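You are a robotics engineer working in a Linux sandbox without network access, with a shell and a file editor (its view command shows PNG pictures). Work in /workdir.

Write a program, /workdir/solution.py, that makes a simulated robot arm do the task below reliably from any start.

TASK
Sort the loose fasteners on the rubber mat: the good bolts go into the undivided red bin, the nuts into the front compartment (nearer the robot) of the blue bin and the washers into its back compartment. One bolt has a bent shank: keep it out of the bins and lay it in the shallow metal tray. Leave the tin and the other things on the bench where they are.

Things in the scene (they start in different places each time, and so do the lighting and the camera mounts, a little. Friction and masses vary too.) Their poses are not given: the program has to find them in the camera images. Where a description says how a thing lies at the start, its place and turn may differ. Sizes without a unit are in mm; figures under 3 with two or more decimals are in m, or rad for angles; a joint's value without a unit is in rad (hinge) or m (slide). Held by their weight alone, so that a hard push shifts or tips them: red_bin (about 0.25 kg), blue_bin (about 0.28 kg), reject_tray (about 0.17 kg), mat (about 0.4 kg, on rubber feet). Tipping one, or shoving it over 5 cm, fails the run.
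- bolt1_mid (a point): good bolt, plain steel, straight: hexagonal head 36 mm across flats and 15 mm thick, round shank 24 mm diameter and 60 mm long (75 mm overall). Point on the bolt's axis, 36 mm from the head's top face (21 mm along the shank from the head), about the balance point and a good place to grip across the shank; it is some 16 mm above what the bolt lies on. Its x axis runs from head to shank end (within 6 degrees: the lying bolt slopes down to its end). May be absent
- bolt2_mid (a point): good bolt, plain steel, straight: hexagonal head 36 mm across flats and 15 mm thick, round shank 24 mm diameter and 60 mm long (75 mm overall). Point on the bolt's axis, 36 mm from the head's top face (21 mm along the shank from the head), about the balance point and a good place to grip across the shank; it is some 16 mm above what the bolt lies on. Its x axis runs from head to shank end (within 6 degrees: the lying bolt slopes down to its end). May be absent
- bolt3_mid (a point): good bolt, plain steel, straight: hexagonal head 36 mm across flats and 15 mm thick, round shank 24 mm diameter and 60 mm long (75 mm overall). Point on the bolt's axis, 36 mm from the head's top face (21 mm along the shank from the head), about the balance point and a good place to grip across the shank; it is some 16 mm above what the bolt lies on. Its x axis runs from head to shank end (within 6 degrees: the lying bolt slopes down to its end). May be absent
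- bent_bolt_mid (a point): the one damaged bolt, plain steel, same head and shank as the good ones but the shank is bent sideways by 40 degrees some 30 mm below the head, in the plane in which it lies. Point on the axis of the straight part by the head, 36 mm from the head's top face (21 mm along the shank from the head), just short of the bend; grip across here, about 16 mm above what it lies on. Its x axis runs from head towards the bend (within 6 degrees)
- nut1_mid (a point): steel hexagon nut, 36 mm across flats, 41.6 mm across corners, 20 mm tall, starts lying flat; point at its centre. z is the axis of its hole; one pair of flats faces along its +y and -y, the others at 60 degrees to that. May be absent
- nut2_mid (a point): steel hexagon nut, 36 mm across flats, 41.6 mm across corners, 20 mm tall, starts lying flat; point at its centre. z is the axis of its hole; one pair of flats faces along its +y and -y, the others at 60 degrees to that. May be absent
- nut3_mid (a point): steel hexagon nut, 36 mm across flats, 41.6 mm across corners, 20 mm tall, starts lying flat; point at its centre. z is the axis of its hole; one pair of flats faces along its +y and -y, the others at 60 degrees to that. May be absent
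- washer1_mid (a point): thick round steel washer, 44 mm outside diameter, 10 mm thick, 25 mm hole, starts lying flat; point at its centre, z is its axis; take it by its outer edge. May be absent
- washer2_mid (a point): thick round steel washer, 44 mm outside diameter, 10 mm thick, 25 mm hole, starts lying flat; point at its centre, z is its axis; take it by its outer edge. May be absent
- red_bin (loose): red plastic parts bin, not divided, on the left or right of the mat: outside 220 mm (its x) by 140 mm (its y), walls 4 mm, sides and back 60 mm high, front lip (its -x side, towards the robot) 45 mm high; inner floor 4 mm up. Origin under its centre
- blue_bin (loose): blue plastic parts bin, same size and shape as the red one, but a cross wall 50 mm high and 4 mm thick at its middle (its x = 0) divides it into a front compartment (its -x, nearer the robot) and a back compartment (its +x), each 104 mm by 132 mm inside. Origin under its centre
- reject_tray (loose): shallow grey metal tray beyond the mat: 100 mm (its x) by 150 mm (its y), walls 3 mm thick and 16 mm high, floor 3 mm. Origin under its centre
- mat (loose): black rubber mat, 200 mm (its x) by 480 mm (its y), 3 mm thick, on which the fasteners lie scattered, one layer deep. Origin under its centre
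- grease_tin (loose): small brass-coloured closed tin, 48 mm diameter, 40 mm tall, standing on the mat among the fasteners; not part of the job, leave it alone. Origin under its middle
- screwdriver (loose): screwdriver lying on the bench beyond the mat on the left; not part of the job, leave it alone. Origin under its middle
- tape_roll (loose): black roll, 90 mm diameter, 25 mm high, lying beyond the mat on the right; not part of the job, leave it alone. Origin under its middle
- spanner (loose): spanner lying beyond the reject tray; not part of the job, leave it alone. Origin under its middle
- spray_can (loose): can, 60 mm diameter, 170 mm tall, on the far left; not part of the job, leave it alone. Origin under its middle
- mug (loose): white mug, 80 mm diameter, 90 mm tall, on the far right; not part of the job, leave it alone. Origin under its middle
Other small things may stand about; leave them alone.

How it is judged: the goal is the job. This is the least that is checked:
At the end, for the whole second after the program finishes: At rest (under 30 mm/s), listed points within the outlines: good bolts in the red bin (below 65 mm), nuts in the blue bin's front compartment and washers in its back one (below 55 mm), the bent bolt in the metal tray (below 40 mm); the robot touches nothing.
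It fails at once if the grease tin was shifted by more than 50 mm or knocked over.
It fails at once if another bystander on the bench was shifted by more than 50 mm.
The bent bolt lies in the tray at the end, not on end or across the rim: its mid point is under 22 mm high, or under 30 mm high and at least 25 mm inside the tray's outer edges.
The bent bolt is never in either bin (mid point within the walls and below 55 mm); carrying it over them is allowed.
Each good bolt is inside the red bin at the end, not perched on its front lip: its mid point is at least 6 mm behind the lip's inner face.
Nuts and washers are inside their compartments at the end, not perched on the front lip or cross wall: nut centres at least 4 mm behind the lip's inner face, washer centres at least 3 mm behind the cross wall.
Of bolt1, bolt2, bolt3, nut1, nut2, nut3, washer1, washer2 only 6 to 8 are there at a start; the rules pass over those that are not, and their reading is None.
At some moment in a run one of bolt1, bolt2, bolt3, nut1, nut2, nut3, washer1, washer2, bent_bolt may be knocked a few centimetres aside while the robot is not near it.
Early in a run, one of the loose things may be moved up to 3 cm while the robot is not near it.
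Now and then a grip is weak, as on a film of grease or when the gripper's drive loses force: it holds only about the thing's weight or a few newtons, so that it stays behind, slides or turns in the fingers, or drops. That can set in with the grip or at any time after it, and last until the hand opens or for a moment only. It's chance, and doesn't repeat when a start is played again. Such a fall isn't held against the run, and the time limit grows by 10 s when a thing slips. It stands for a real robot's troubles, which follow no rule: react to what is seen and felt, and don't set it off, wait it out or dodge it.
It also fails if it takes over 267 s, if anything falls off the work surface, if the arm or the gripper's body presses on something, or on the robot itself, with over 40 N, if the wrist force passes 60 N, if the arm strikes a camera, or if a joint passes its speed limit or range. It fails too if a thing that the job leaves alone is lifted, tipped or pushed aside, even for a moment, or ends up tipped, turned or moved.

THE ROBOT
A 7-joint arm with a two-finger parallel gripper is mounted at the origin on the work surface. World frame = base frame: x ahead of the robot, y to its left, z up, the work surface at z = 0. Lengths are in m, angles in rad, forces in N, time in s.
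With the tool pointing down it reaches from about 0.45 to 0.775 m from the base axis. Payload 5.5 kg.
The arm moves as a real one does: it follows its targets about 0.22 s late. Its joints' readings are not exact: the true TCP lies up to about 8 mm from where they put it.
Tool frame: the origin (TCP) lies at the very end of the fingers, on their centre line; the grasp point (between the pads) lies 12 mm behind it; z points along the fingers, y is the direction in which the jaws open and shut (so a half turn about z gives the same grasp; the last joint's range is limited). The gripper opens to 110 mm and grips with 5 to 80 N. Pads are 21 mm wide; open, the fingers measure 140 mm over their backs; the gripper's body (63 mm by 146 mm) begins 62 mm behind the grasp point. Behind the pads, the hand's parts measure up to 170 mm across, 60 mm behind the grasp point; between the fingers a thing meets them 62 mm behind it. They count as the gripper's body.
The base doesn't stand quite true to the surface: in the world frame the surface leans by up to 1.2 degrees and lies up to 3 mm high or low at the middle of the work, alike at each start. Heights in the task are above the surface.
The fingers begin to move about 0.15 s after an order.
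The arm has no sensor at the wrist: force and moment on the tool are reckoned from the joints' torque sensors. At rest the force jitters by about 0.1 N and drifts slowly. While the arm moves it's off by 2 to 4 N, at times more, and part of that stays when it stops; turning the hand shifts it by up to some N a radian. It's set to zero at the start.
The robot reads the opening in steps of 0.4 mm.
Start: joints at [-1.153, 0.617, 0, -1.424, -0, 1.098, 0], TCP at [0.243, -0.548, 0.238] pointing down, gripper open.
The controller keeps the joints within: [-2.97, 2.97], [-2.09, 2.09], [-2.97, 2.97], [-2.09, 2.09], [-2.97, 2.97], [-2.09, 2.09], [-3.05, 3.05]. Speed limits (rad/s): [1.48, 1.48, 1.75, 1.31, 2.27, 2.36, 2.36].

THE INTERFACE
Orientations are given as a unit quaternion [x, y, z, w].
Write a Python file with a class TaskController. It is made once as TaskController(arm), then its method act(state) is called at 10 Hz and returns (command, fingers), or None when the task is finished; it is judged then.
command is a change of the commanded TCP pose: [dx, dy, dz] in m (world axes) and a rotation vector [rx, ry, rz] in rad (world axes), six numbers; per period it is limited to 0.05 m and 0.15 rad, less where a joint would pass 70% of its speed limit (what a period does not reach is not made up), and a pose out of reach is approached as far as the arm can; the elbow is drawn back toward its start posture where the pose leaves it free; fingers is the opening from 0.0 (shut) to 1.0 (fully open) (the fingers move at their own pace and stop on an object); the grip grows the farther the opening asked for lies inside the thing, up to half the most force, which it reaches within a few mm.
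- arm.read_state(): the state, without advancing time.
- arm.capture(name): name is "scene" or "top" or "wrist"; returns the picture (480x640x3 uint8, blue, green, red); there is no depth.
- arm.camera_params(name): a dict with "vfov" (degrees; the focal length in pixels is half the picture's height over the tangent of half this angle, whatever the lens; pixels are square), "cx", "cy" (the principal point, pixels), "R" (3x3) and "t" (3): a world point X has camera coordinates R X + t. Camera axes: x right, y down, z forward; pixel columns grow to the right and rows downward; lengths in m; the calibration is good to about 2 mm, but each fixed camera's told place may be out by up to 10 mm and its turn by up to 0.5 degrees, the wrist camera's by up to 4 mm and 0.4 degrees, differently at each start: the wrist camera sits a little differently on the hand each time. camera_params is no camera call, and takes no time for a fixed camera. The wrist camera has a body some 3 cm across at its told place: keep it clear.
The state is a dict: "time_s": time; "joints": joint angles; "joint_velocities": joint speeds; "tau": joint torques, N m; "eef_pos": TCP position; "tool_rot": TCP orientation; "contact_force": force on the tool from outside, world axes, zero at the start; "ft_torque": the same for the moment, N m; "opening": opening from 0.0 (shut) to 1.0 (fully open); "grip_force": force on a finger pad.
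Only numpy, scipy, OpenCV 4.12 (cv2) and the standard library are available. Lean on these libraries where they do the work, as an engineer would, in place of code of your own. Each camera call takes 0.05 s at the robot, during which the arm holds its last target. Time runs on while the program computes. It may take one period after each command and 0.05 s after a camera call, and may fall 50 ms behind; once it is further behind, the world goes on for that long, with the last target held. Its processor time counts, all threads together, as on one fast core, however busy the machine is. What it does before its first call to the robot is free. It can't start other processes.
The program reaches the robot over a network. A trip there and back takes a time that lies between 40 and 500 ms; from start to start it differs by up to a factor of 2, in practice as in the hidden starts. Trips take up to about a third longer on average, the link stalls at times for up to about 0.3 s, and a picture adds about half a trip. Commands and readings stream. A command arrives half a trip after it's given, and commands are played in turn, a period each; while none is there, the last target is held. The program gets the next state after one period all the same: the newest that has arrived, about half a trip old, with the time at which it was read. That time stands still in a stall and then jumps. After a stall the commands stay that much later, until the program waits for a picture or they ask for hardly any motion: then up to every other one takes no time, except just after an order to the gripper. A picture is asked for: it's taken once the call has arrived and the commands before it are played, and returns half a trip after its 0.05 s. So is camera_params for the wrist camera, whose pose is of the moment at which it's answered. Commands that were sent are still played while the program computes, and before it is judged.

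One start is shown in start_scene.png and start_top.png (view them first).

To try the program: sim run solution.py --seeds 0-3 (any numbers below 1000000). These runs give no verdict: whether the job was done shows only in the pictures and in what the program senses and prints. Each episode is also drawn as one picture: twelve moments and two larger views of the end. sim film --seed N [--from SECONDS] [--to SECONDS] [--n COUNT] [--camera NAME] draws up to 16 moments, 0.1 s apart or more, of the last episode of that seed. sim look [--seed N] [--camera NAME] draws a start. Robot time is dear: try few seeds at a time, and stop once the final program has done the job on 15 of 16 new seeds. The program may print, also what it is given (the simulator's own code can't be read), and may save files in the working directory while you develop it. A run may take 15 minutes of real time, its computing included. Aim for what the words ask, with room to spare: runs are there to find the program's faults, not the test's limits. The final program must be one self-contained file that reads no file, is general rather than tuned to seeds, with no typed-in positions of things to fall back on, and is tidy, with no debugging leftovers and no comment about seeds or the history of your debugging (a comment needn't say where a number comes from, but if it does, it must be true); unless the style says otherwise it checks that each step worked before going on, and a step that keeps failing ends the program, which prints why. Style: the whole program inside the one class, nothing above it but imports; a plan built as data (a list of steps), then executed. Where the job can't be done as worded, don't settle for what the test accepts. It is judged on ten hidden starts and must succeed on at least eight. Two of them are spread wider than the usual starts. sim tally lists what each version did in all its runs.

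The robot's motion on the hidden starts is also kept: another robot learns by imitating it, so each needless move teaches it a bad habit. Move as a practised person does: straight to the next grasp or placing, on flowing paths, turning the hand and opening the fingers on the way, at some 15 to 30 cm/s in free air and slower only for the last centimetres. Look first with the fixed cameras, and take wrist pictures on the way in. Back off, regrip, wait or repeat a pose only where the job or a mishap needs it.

View /workdir/start_scene.png

View /workdir/start_top.png

```bash
cd /workdir; ls -la; sim --help; sim run --help; sim look --help; sim film --help; nproc; python3 -V
```

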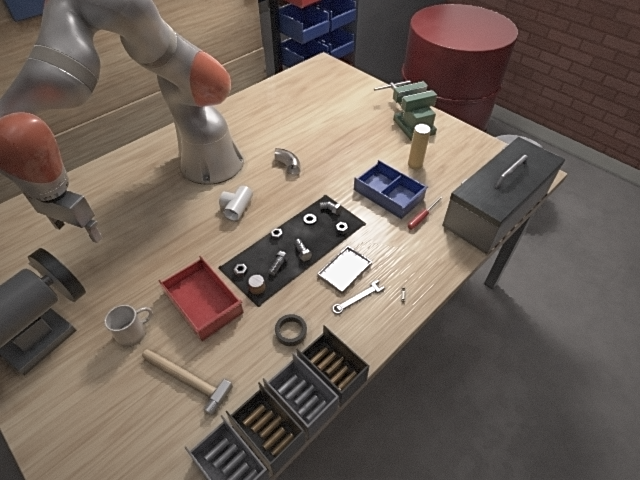

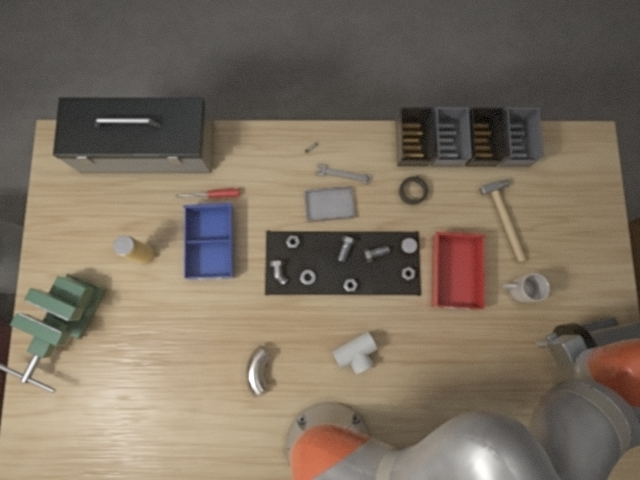

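```text
total 856
drwxr-xr-x  3 agent agent   4096 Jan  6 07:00 .
drwxr-xr-x 23 root  root    4096 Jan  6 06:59 ..
drwxr-xr-x  2 agent agent   4096 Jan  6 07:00 pics
-rw-r--r--  1 agent agent 469758 Jan  1  1970 start_scene.png
-rw-r--r--  1 agent agent 392394 Jan  1  1970 start_top.png
usage: sim [-h] {run,look,film,tally} ...

positional arguments:
  {run,look,film,tally}

options:
  -h, --help            show this help message and exit
usage: sim run [-h] [--seeds SEEDS] [--film] program

positional arguments:
  program

options:
  -h, --help     show this help message and exit
  --seeds SEEDS
  --film
usage: sim look [-h] [--seed SEED] [--camera CAMERA]

options:
  -h, --help       show this help message and exit
  --seed SEED
  --camera CAMERA
usage: sim film [-h] [--seed SEED] [--from START] [--to STOP] [--n N]
                [--camera CAMERA]

options:
  -h, --help       show this help message and exit
  --seed SEED
  --from START
  --to STOP
  --n N
  --camera CAMERA
4
Python 3.13.15
```

```bash
cd /workdir; mkdir -p dev data; cat > dev/probe.py <<'E'
import numpy as np, cv2, pickle, time, os
from scipy.spatial.transform import Rotation as Rot
class TaskController:
    def __init__(s, arm):
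        s.arm=arm; s.g=s.run(); s.log=[]; s.shots=[]
    def shot(s,n):
        t0=s.arm.read_state()['time_s']
        im=s.arm.capture(n); t1=s.arm.read_state()['time_s']; p=s.arm.camera_params(n); st=s.arm.read_state()
        print(n,t0,t1,st['time_s'])
        s.shots.append((n,im,p,st))
    def move(s,p,v=0.25):
        p=np.array(p); n=int(np.linalg.norm(p-s.p)/v*10*1.5)+1; a=s.p.copy()
        for i in range(1,n+1):
            u=i/n; u=u*u*(3-2*u); q=a+(p-a)*u; d=q-s.p; s.p=q
            yield list(d)+[0,0,0],1.0
    def run(s):
        print(s.st)
        s.p=np.array(s.st['eef_pos'])
        for n in ['top','scene','wrist']:
            s.shot(n); print(s.shots[-1][2])
        for p in [(0.52,-0.15,0.25),(0.52,0.15,0.25),(0.55,0.0,0.12)]:
            yield from s.move(p)
            for i in range(8): yield [0]*6,1.0
            s.shot('wrist'); print(s.p,s.st['eef_pos'])
        s.shot('top')
        for i in range(15): yield [0]*6,0.4
        s.shot('wrist')
        k=len(os.listdir('/workdir/data'))
        pickle.dump((s.shots,s.log),open(f'/workdir/data/p{k}.pkl','wb'))
    def act(s,st):
        s.st=st
        r=next(s.g,None); s.log.append((st,s.p.copy(),r)); return r
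E
sim run dev/probe.py --seeds 0; ls data pics
```

```text
seed 0: ran (13.14 s)
  peaks (forces smoothed over 0.04 s; joint_speed as a share of its limit): {'wrist_N': 1.2, 'joint_speed': 0.28}
  printed:
    {'time_s': 0.0, 'joints': array([-1.15300319e+00,  6.17298347e-01,  6.01942212e-06, -1.42439847e+00,
           -3.23756848e-08,  1.09829285e+00,  5.97436657e-06]), 'joint_velocities': array([-0.00181309, -0.00062687, -0.00116982,  0.00052666,  0.0005408 ,
            0.00302161,  0.00035748]), 'tau': array([ 1.12533529e+00, -6.02527501e+01, -3.21614798e-03,  2.46923623e+01,
           -5.95676355e-01,  3.35851558e-03,  1.18680016e-02]), 'eef_pos': array([ 0.24346143, -0.54841697,  0.23751178]), 'tool_rot': array([ 5.45094571e-01,  8.38374180e-01, -4.35438506e-04,  6.72897707e-04]), 'contact_force': array([0., 0., 0.]), 'ft_torque': array([-0.00213898, -0.00138357, -0.00321736]), 'grip_force': 0.0, 'opening': 0.9999004524886879}
    top 0.0 0.125 0.125
    {'vfov': 55.02344491502449, 'cx': 314.12683569275396, 'cy': 241.5407072870767, 'R': array([[ 0.00806902, -0.99995997,  0.00386648],
           [-0.98500934, -0.00861454, -0.17228576],
           [ 0.17231218, -0.00241834, -0.98503942]]), 't': array([0.03995063, 0.58513912, 1.32182127])}
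    scene 0.125 0.2667 0.2667
    {'vfov': 56.97705870921969, 'cx': 327.42945174493855, 'cy': 235.45771586506956, 'R': array([[ 0.71219685,  0.70189311, -0.01103262],
           [ 0.50795701, -0.52613416, -0.68202824],
           [-0.48451556,  0.48013427, -0.73124261]]), 't': array([-0.4402354 , -0.23584411,  1.77947138])}
    wrist 0.2667 0.4417 0.5333
    {'vfov': 70.7483552481111, 'cx': 319.7817785999137, 'cy': 239.9230334453836, 'R': array([[-9.14114491e-01, -4.05456160e-01, -1.34746959e-05],
           [-3.88562397e-01,  8.76017442e-01,  2.85679373e-01],
           [-1.15818658e-01,  2.61148891e-01, -9.58325256e-01]]), 't': array([-0.01504249,  0.53752169,  0.55189205])}
    wrist 4.3333 4.5 4.5667
    [ 0.52 -0.15  0.25] [ 0.5199951  -0.1500057   0.24999808]
    wrist 7.2583 7.4417 7.525
    [0.52 0.15 0.25] [0.5200057  0.14998058 0.24999888]
    wrist 9.625 9.8417 9.9083
    [0.55 0.   0.12] [5.49994442e-01 1.64330561e-05 1.20011793e-01]
    top 9.9083 10.0667 10.0667
    wrist 11.5583 11.725 11.8
seed 0 drawn, picture: /workdir/pics/film_1_0.png
1 run
data:
p0.pkl

pics:
film_1_0.png
```

```bash
cd /workdir; cat > dev/v.py <<'E'
import pickle,cv2,numpy as np
from scipy.spatial.transform import Rotation as Rot
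np.set_printoptions(precision=4,suppress=True,linewidth=150)
sh,log=pickle.load(open('data/p0.pkl','rb'))
w=[s for s in sh if s[0]=='wrist']
for n,im,p,st in w:
    Rt=Rot.from_quat(st['tool_rot']).as_matrix(); C=-p['R'].T@p['t']
    print(Rt.T@(C-st['eef_pos']),'\n',Rt.T@p['R'].T)
print(Rt)
cv2.imwrite('pics/a.png',np.vstack([np.hstack([w[1][1],w[2][1]]),np.hstack([w[3][1],w[4][1]])]))
cv2.imwrite('pics/b.png',cv2.resize(sh[0][1][150:350,140:540],None,fx=3.5,fy=3.5,interpolation=cv2.INTER_CUBIC))
cv2.imwrite('pics/c.png',cv2.resize(sh[1][1][130:380,120:480],None,fx=3.5,fy=3.5,interpolation=cv2.INTER_CUBIC))
for st,p,r in log: print(round(st['time_s'],2),p,st['eef_pos'],st['contact_force'],round(st['opening'],3))
E
python3 dev/v.py
```

View /workdir/pics/a.png

View /workdir/pics/b.png

View /workdir/pics/c.png

View /workdir/pics/film_1_0.png

```text
[-0.073  -0.0153 -0.1377] 
 [[ 0.0003  0.9579  0.2872]
 [-1.      0.0003  0.0001]
 [ 0.     -0.2872  0.9579]]
[-0.073  -0.0153 -0.1377] 
 [[ 0.0003  0.9579  0.2872]
 [-1.      0.0003  0.0001]
 [ 0.     -0.2872  0.9579]]
[-0.073  -0.0153 -0.1377] 
 [[ 0.0003  0.9579  0.2872]
 [-1.      0.0003  0.0001]
 [ 0.     -0.2872  0.9579]]
[-0.073  -0.0153 -0.1377] 
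 [[ 0.0003  0.9579  0.2872]
 [-1.      0.0003  0.0001]
 [ 0.     -0.2872  0.9579]]
[-0.073  -0.0153 -0.1377] 
 [[ 0.0003  0.9579  0.2872]
 [-1.      0.0003  0.0001]
 [ 0.     -0.2872  0.9579]]
[[-0.4057  0.914   0.0007]
 [ 0.914   0.4057 -0.0015]
 [-0.0016  0.     -1.    ]]
0.0 [ 0.2444 -0.5471  0.2376] [ 0.2435 -0.5484  0.2375] [0. 0. 0.] 1.0
0.63 [ 0.247  -0.5433  0.2377] [ 0.2435 -0.5484  0.2375] [-0.0082 -0.1552 -0.0725] 1.0
0.72 [ 0.2512 -0.5373  0.2379] [ 0.2435 -0.5484  0.2375] [ 0.0041 -0.1388 -0.1218] 1.0
0.83 [ 0.2569 -0.5291  0.2381] [ 0.244  -0.5476  0.2375] [-0.4278 -0.0834  0.8517] 1.0
0.93 [ 0.2639 -0.5189  0.2384] [ 0.2456 -0.5453  0.2376] [-0.472  -1.2426 -0.4714] 1.0
1.03 [ 0.2722 -0.507   0.2388] [ 0.2486 -0.541   0.2377] [-0.1631 -0.5188 -0.0774] 1.0
1.13 [ 0.2816 -0.4935  0.2392] [ 0.253  -0.5347  0.2379] [-1.0712 -0.3713 -1.629 ] 1.0
1.23 [ 0.292  -0.4785  0.2397] [ 0.2588 -0.5265  0.2382] [-0.4586 -1.7761 -1.3373] 1.0
1.33 [ 0.3032 -0.4624  0.2402] [ 0.2657 -0.5167  0.2385] [-2.1128 -0.9017  0.0356] 1.0
1.43 [ 0.3152 -0.4451  0.2407] [ 0.274  -0.505   0.2389] [-1.5233  0.0065 -0.5748] 1.0
1.53 [ 0.3277 -0.427   0.2413] [ 0.2834 -0.4916  0.2393] [-2.8975 -0.8567 -0.2408] 1.0
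1.62 [ 0.3408 -0.4082  0.2419] [ 0.2929 -0.478   0.2398] [-0.3135  0.1134 -0.9216] 1.0
1.73 [ 0.3542 -0.3888  0.2425] [ 0.3041 -0.4621  0.2403] [-1.6251 -0.1005 -1.7102] 1.0
1.83 [ 0.3679 -0.3691  0.2431] [ 0.317  -0.4435  0.2409] [-1.1837 -0.2288 -0.7693] 1.0
1.93 [ 0.3817 -0.3492  0.2438] [ 0.3296 -0.4255  0.2414] [-0.7742  0.0574 -0.5407] 1.0
2.03 [ 0.3955 -0.3293  0.2444] [ 0.3427 -0.4068  0.242 ] [-1.3447  0.4691 -1.5546] 1.0
2.12 [ 0.4092 -0.3096  0.245 ] [ 0.3549 -0.3892  0.2426] [-2.1379 -0.1882 -2.8321] 1.0
2.23 [ 0.4227 -0.2902  0.2456] [ 0.3697 -0.368   0.2432] [-2.9288  0.0819 -1.1264] 1.0
2.33 [ 0.4357 -0.2714  0.2462] [ 0.3834 -0.3483  0.2438] [-0.8288 -0.4379 -2.1204] 1.0
2.43 [ 0.4483 -0.2533  0.2468] [ 0.3972 -0.3285  0.2445] [-1.5303  0.0451  0.2371] 1.0
2.53 [ 0.4603 -0.2361  0.2473] [ 0.4106 -0.309   0.245 ] [-2.1949 -0.3058  0.1659] 1.0
2.63 [ 0.4715 -0.2199  0.2478] [ 0.424  -0.2898  0.2456] [ 0.1124 -0.6869 -1.1837] 1.0
2.73 [ 0.4819 -0.205   0.2483] [ 0.4369 -0.2711  0.2462] [-1.1168 -1.0547 -1.7478] 1.0
2.83 [ 0.4912 -0.1914  0.2487] [ 0.4493 -0.2532  0.2468] [-0.9413 -0.3534 -0.7107] 1.0
2.93 [ 0.4995 -0.1795  0.2491] [ 0.461  -0.2361  0.2473] [ 0.6165  1.0996 -0.7591] 1.0
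3.03 [ 0.5066 -0.1694  0.2494] [ 0.472  -0.2201  0.2478] [ 0.57    0.4534 -1.5865] 1.0
3.12 [ 0.5123 -0.1612  0.2497] [ 0.4814 -0.2065  0.2482] [-0.8602 -1.2594 -2.3165] 1.0
3.23 [ 0.5165 -0.1551  0.2498] [ 0.4906 -0.193   0.2487] [-1.0512 -0.4868  1.2265] 1.0
3.33 [ 0.5191 -0.1513  0.25  ] [ 0.4994 -0.1802  0.2491] [-1.2142  0.6215 -0.8371] 1.0
3.43 [ 0.52 -0.15  0.25] [ 0.5062 -0.1703  0.2494] [-2.2405  0.0072 -1.9124] 1.0
3.53 [ 0.52 -0.15  0.25] [ 0.5117 -0.1623  0.2496] [-1.8055  2.052  -1.1506] 1.0
3.63 [ 0.52 -0.15  0.25] [ 0.5157 -0.1564  0.2498] [-0.8232 -1.032  -2.3378] 1.0
3.73 [ 0.52 -0.15  0.25] [ 0.5181 -0.1528  0.2499] [-0.8357  0.4658 -2.5052] 1.0
3.83 [ 0.52 -0.15  0.25] [ 0.5192 -0.1512  0.25  ] [-1.0662 -0.6464 -1.6101] 1.0
3.93 [ 0.52 -0.15  0.25] [ 0.5197 -0.1504  0.25  ] [-1.882  -0.4994 -1.3384] 1.0
4.03 [ 0.52 -0.15  0.25] [ 0.5199 -0.1502  0.25  ] [-2.0137 -0.1519 -1.0388] 1.0
4.13 [ 0.52 -0.15  0.25] [ 0.52   -0.1501  0.25  ] [-1.7605 -0.3425 -0.966 ] 1.0
4.23 [ 0.52 -0.15  0.25] [ 0.52 -0.15  0.25] [-1.6965 -0.1231 -1.1125] 1.0
4.33 [ 0.52   -0.1476  0.25  ] [ 0.52 -0.15  0.25] [-1.7826 -0.0732 -1.167 ] 1.0
4.66 [ 0.52   -0.1407  0.25  ] [ 0.52 -0.15  0.25] [-1.8035 -0.168  -1.0837] 1.0
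4.76 [ 0.52   -0.1299  0.25  ] [ 0.52   -0.1499  0.25  ] [-1.607  -0.5799 -1.5709] 1.0
4.87 [ 0.52   -0.1157  0.25  ] [ 0.52   -0.1485  0.25  ] [-1.9293 -1.689  -1.4884] 1.0
4.97 [ 0.52   -0.0986  0.25  ] [ 0.52   -0.1444  0.25  ] [-2.0559 -1.2599 -1.8421] 1.0
5.07 [ 0.52   -0.0791  0.25  ] [ 0.5201 -0.1369  0.25  ] [-0.4167 -1.9209 -0.707 ] 1.0
5.17 [ 0.52   -0.0578  0.25  ] [ 0.5201 -0.1264  0.25  ] [-2.1454 -2.9184  0.6164] 1.0
5.27 [ 0.52   -0.0352  0.25  ] [ 0.5202 -0.1124  0.25  ] [-0.4829 -1.9049 -0.2917] 1.0
5.37 [ 0.52   -0.0118  0.25  ] [ 0.5204 -0.0955  0.25  ] [-1.352  -0.512   0.3863] 1.0
5.47 [0.52   0.0118 0.25  ] [ 0.5205 -0.0763  0.25  ] [-1.3754 -0.0712 -0.3914] 1.0
5.57 [0.52   0.0352 0.25  ] [ 0.5206 -0.0552  0.25  ] [-1.0264 -1.1287 -1.0244] 1.0
5.66 [0.52   0.0578 0.25  ] [ 0.5207 -0.0349  0.25  ] [-0.1922 -1.585  -0.7657] 1.0
5.77 [0.52   0.0791 0.25  ] [ 0.5207 -0.0099  0.25  ] [-1.9902  0.4355 -0.7994] 1.0
5.87 [0.52   0.0986 0.25  ] [0.5207 0.0133 0.25  ] [ 0.5154 -0.1802  0.0737] 1.0
5.97 [0.52   0.1157 0.25  ] [0.5208 0.0363 0.25  ] [-0.9035 -0.707  -0.0438] 1.0
6.07 [0.52   0.1299 0.25  ] [0.5207 0.0584 0.25  ] [ 0.0623  0.8852 -1.3285] 1.0
6.17 [0.52   0.1407 0.25  ] [0.5206 0.0793 0.25  ] [ 0.4315  0.3302 -0.5415] 1.0
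6.26 [0.52   0.1476 0.25  ] [0.5206 0.0967 0.25  ] [-0.6915  0.0526 -2.1745] 1.0
6.37 [0.52 0.15 0.25] [0.5204 0.1148 0.25  ] [ 0.3736  0.3034 -0.6814] 1.0
6.47 [0.52 0.15 0.25] [0.5203 0.1284 0.25  ] [-1.658   0.7161 -0.3687] 1.0
6.57 [0.52 0.15 0.25] [0.5202 0.1386 0.25  ] [-1.5009  0.6298 -1.4037] 1.0
6.67 [0.52 0.15 0.25] [0.5201 0.145  0.25  ] [-0.8235  1.7048 -0.6709] 1.0
6.76 [0.52 0.15 0.25] [0.52   0.1479 0.25  ] [-1.5422  1.3925 -1.2973] 1.0
6.87 [0.52 0.15 0.25] [0.52   0.1492 0.25  ] [-2.0113  1.3728 -1.9206] 1.0
6.96 [0.52 0.15 0.25] [0.52   0.1497 0.25  ] [-1.9672  0.9215 -1.2447] 1.0
7.07 [0.52 0.15 0.25] [0.52   0.1499 0.25  ] [-2.0602  0.8327 -1.4946] 1.0
7.17 [0.52 0.15 0.25] [0.52 0.15 0.25] [-2.0217  0.9969 -1.2579] 1.0
7.26 [0.5205 0.1475 0.2478] [0.52 0.15 0.25] [-1.9793  1.0076 -1.4214] 1.0
7.62 [0.5219 0.1404 0.2417] [0.52 0.15 0.25] [-1.7456  0.9441 -1.6466] 1.0
7.72 [0.5241 0.1297 0.2324] [0.5201 0.1498 0.2498] [-1.6561  1.4376 -1.6286] 1.0
7.83 [0.5268 0.1161 0.2207] [0.5204 0.1482 0.2484] [-1.4103  1.8835 -0.3775] 1.0
7.92 [0.5299 0.1005 0.2071] [0.5214 0.1438 0.2445] [-0.173   1.8277 -0.9785] 1.0
8.03 [0.5333 0.0836 0.1925] [0.523  0.1361 0.2379] [-0.9459  2.6274  0.6258] 1.0
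8.12 [0.5367 0.0664 0.1775] [0.5252 0.1256 0.2287] [-1.2153  2.5639  0.7197] 1.0
8.22 [0.5401 0.0495 0.1629] [0.5279 0.1126 0.2174] [-2.539   1.6457  1.2994] 1.0
8.32 [0.5432 0.0339 0.1493] [0.5307 0.0993 0.2058] [-1.2781  1.4664  1.1693] 1.0
8.42 [0.5459 0.0203 0.1376] [0.534  0.0833 0.192 ] [-2.177   1.0867  0.2242] 1.0
8.53 [0.5481 0.0096 0.1283] [0.5376 0.0654 0.1765] [-1.2231  0.4212 -1.0074] 1.0
8.62 [0.5495 0.0025 0.1222] [0.5405 0.0505 0.1636] [-1.0451 -0.7336 -0.9784] 1.0
8.72 [0.55 0.   0.12] [0.5437 0.0342 0.1496] [-0.4573  0.5114 -0.3089] 1.0
8.82 [0.55 0.   0.12] [0.5461 0.0214 0.1385] [-1.0612  1.2374 -1.5006] 1.0
8.93 [0.55 0.   0.12] [0.5479 0.0114 0.1299] [-0.425   0.0233 -0.475 ] 1.0
9.02 [0.55 0.   0.12] [0.549  0.0054 0.1247] [-2.5991 -0.9328 -1.1716] 1.0
9.12 [0.55 0.   0.12] [0.5496 0.0022 0.1219] [-2.031  -0.6012 -0.8279] 1.0
9.22 [0.55 0.   0.12] [0.5498 0.0008 0.1207] [-1.8901  0.1601  0.3717] 1.0
9.32 [0.55 0.   0.12] [0.5499 0.0003 0.1202] [-1.4466  0.7108  0.8416] 1.0
9.42 [0.55 0.   0.12] [0.55   0.0002 0.1201] [-1.2459  0.6456  0.3295] 1.0
9.52 [0.55 0.   0.12] [0.55 0.   0.12] [-1.1723  0.5004  0.2023] 1.0
9.62 [0.55 0.   0.12] [0.55 0.   0.12] [-1.1993  0.6165  0.3912] 1.0
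10.17 [0.55 0.   0.12] [ 0.55 -0.    0.12] [-1.2325  0.3815  0.4566] 1.0
10.27 [0.55 0.   0.12] [0.55 0.   0.12] [-1.1395  0.3274  0.2751] 1.0
10.37 [0.55 0.   0.12] [0.55 0.   0.12] [-1.2957  0.23    0.4385] 0.821
10.47 [0.55 0.   0.12] [0.55 0.   0.12] [-1.0592  0.4223  0.4765] 0.492
10.57 [0.55 0.   0.12] [0.55 0.   0.12] [-1.2033  0.2758  0.3054] 0.412
10.65 [0.55 0.   0.12] [0.55 0.   0.12] [-1.1182  0.4128  0.4618] 0.403
10.77 [0.55 0.   0.12] [0.55 0.   0.12] [-1.1887  0.4363  0.4743] 0.399
10.87 [0.55 0.   0.12] [0.55 0.   0.12] [-1.1208  0.4079  0.4247] 0.399
10.97 [0.55 0.   0.12] [0.55 0.   0.12] [-1.1976  0.4043  0.4757] 0.399
11.07 [0.55 0.   0.12] [0.55 0.   0.12] [-1.1636  0.4411  0.3869] 0.399
11.16 [0.55 0.   0.12] [0.55 0.   0.12] [-1.302   0.3588  0.4683] 0.399
11.27 [0.55 0.   0.12] [ 0.55 -0.    0.12] [-1.2278  0.3985  0.346 ] 0.399
11.37 [0.55 0.   0.12] [0.55 0.   0.12] [-1.3559  0.3749  0.3586] 0.399
11.47 [0.55 0.   0.12] [0.55 0.   0.12] [-1.3597  0.3979  0.2584] 0.399
```

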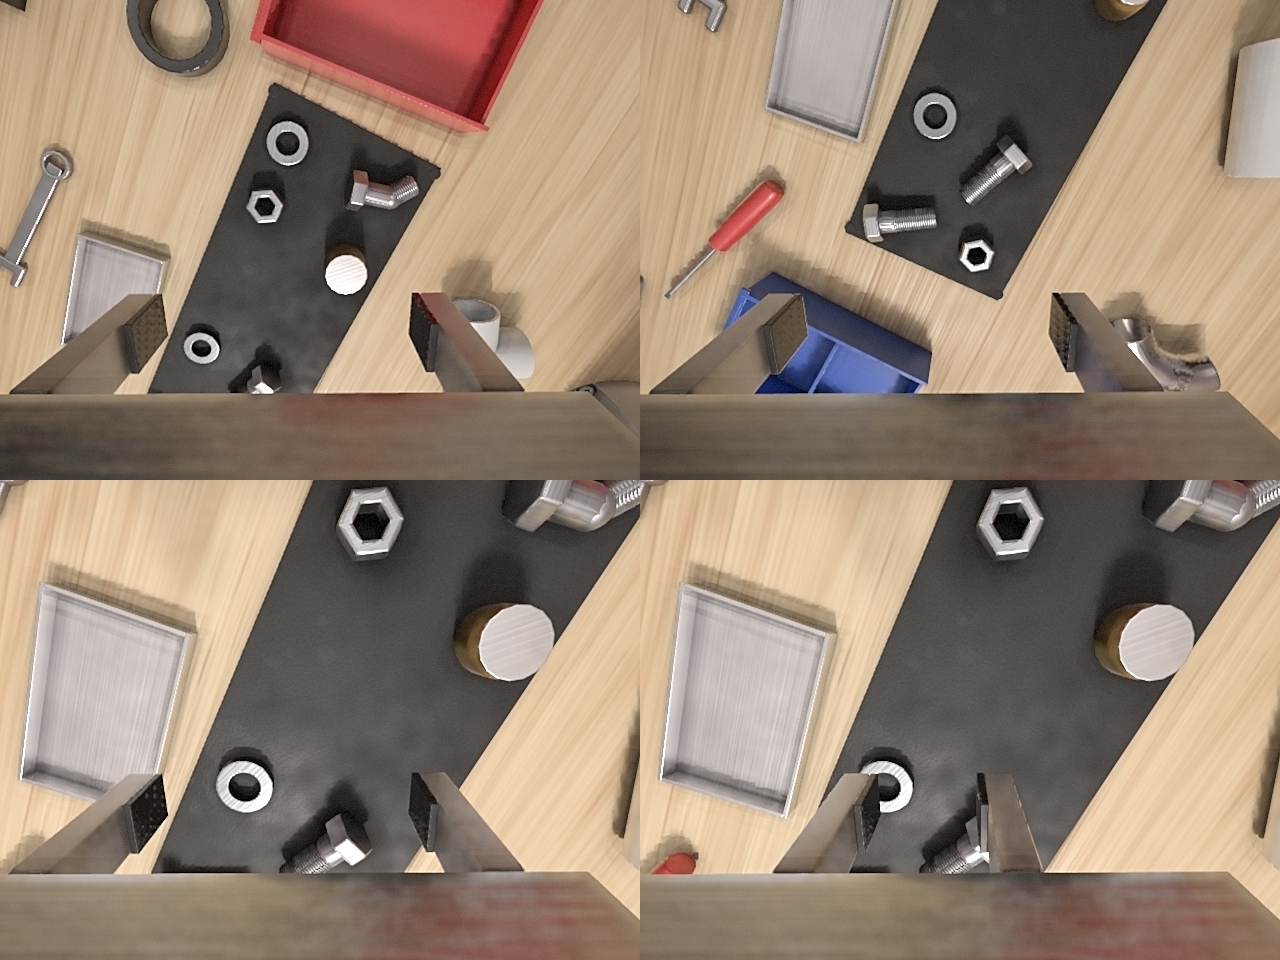

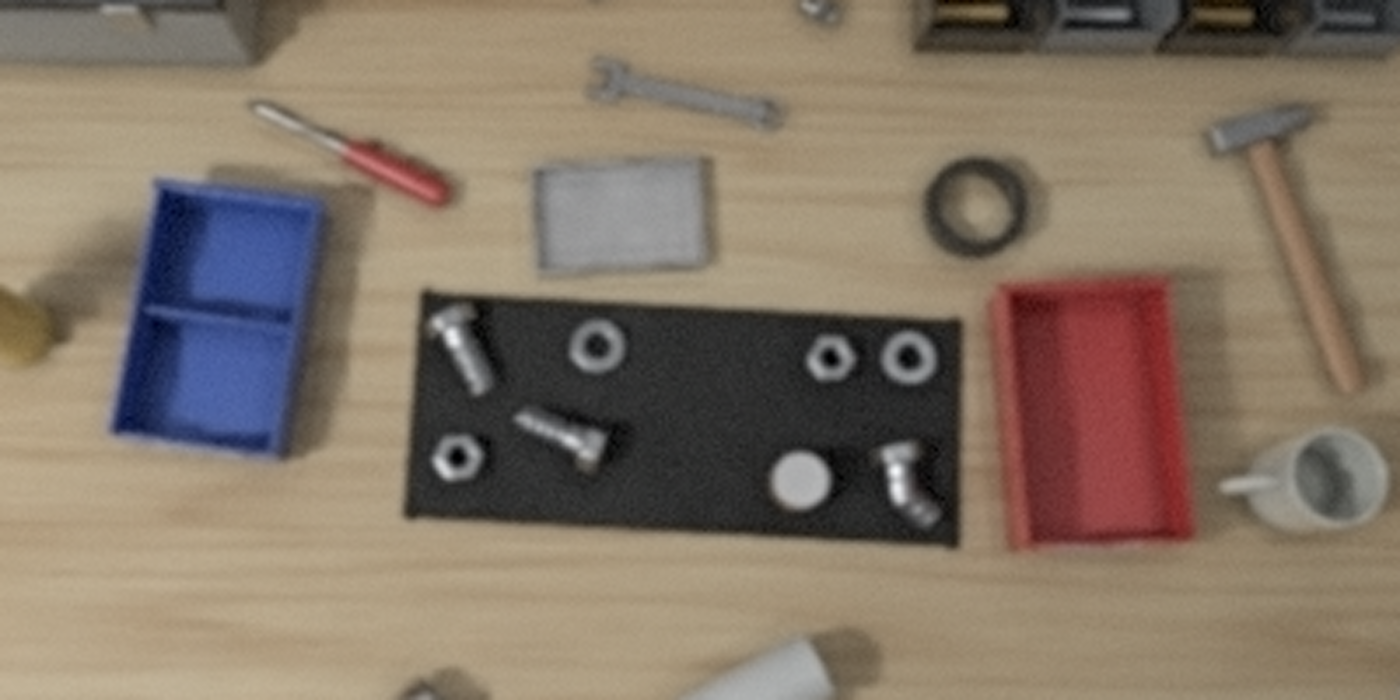

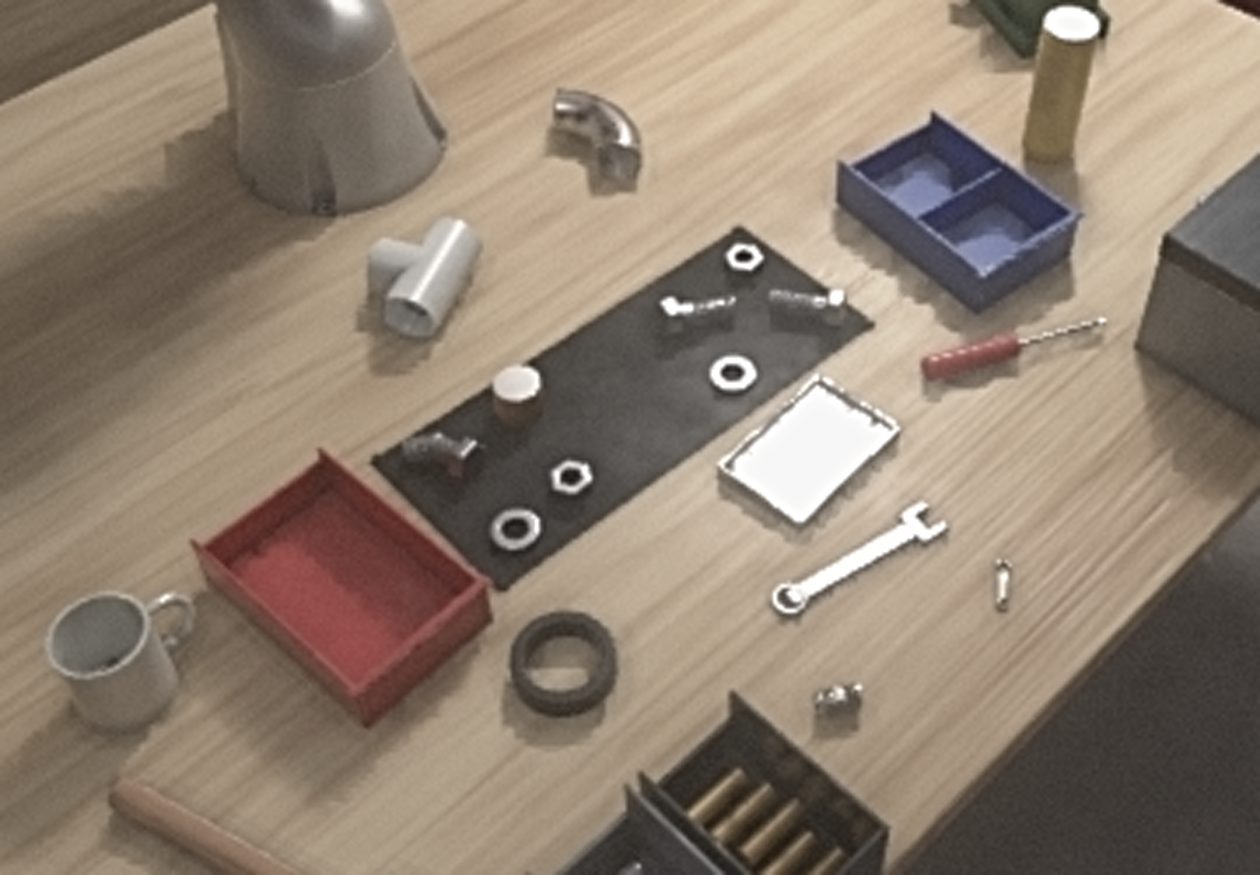

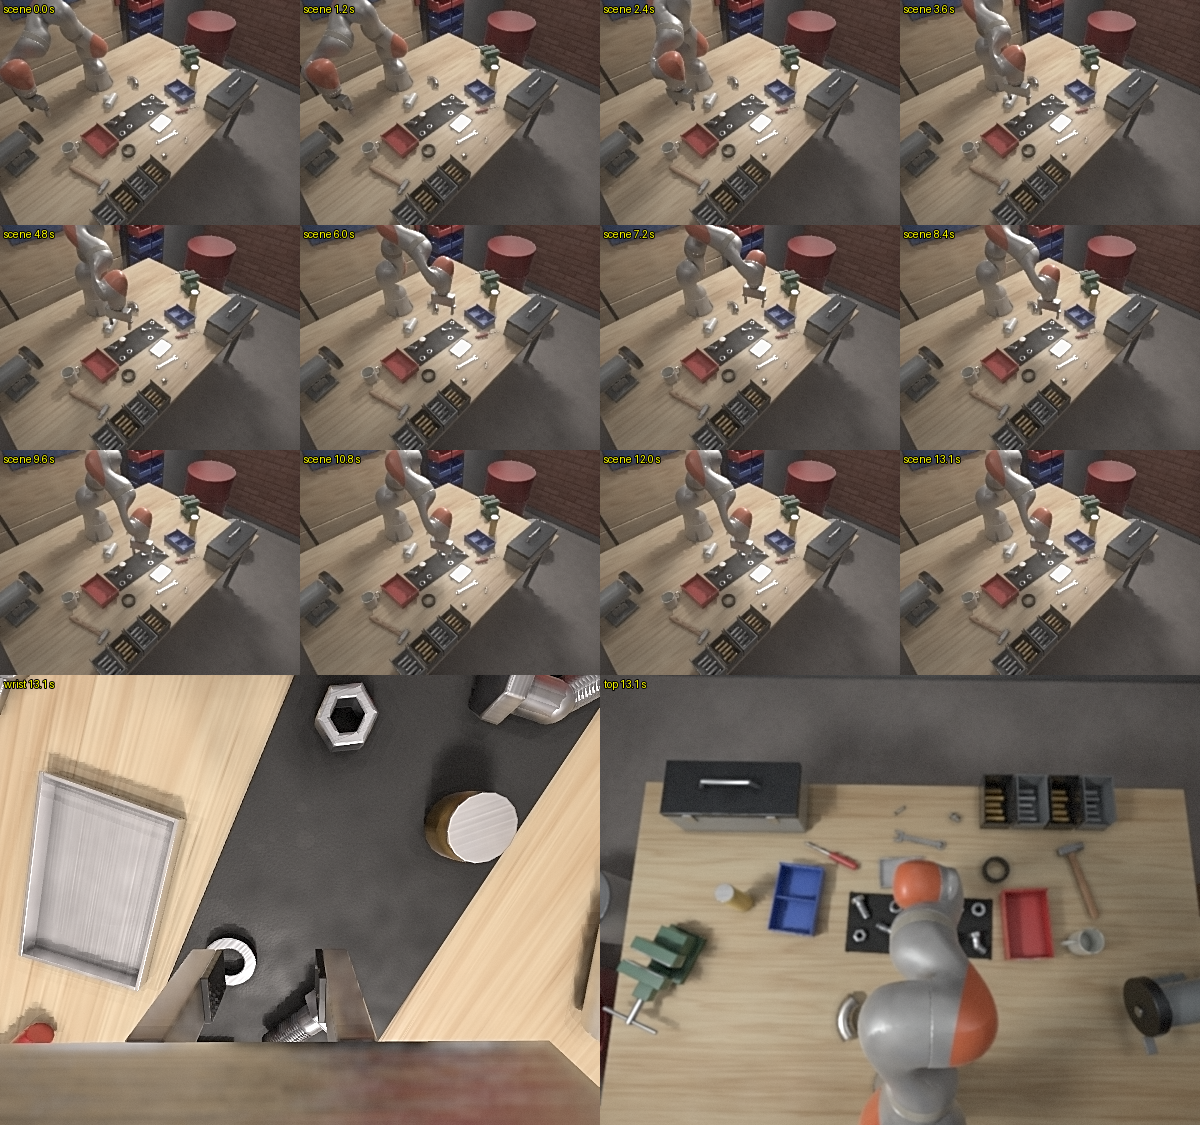

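```bash
cd /workdir; time sim look --seed 1 --camera top; sim look --seed 1; ls -la pics; sim tally
```

```text
picture: /workdir/pics/look_1.png
picture: /workdir/pics/look_2.png
total 6424
drwxr-xr-x 2 agent agent    4096 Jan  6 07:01 .
drwxr-xr-x 5 agent agent    4096 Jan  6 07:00 ..
-rw-r--r-- 1 agent agent 1982823 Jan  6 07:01 a.png
-rw-r--r-- 1 agent agent  856199 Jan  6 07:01 b.png
-rw-r--r-- 1 agent agent 1110665 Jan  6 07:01 c.png
-rw-r--r-- 1 agent agent 1730140 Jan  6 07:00 film_1_0.png
-rw-r--r-- 1 agent agent  408868 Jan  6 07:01 look_1.png
-rw-r--r-- 1 agent agent  466496 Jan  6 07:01 look_2.png
version 1, dev/probe.py: 1 runs, on seeds 0; peak wrist force 1 N, highest fall 0 mm, largest shift of a thing to be left alone 0 mm
The program as it stands hasn't run.

real	0m2.292s
user	0m0.030s
sys	0m0.000s
```

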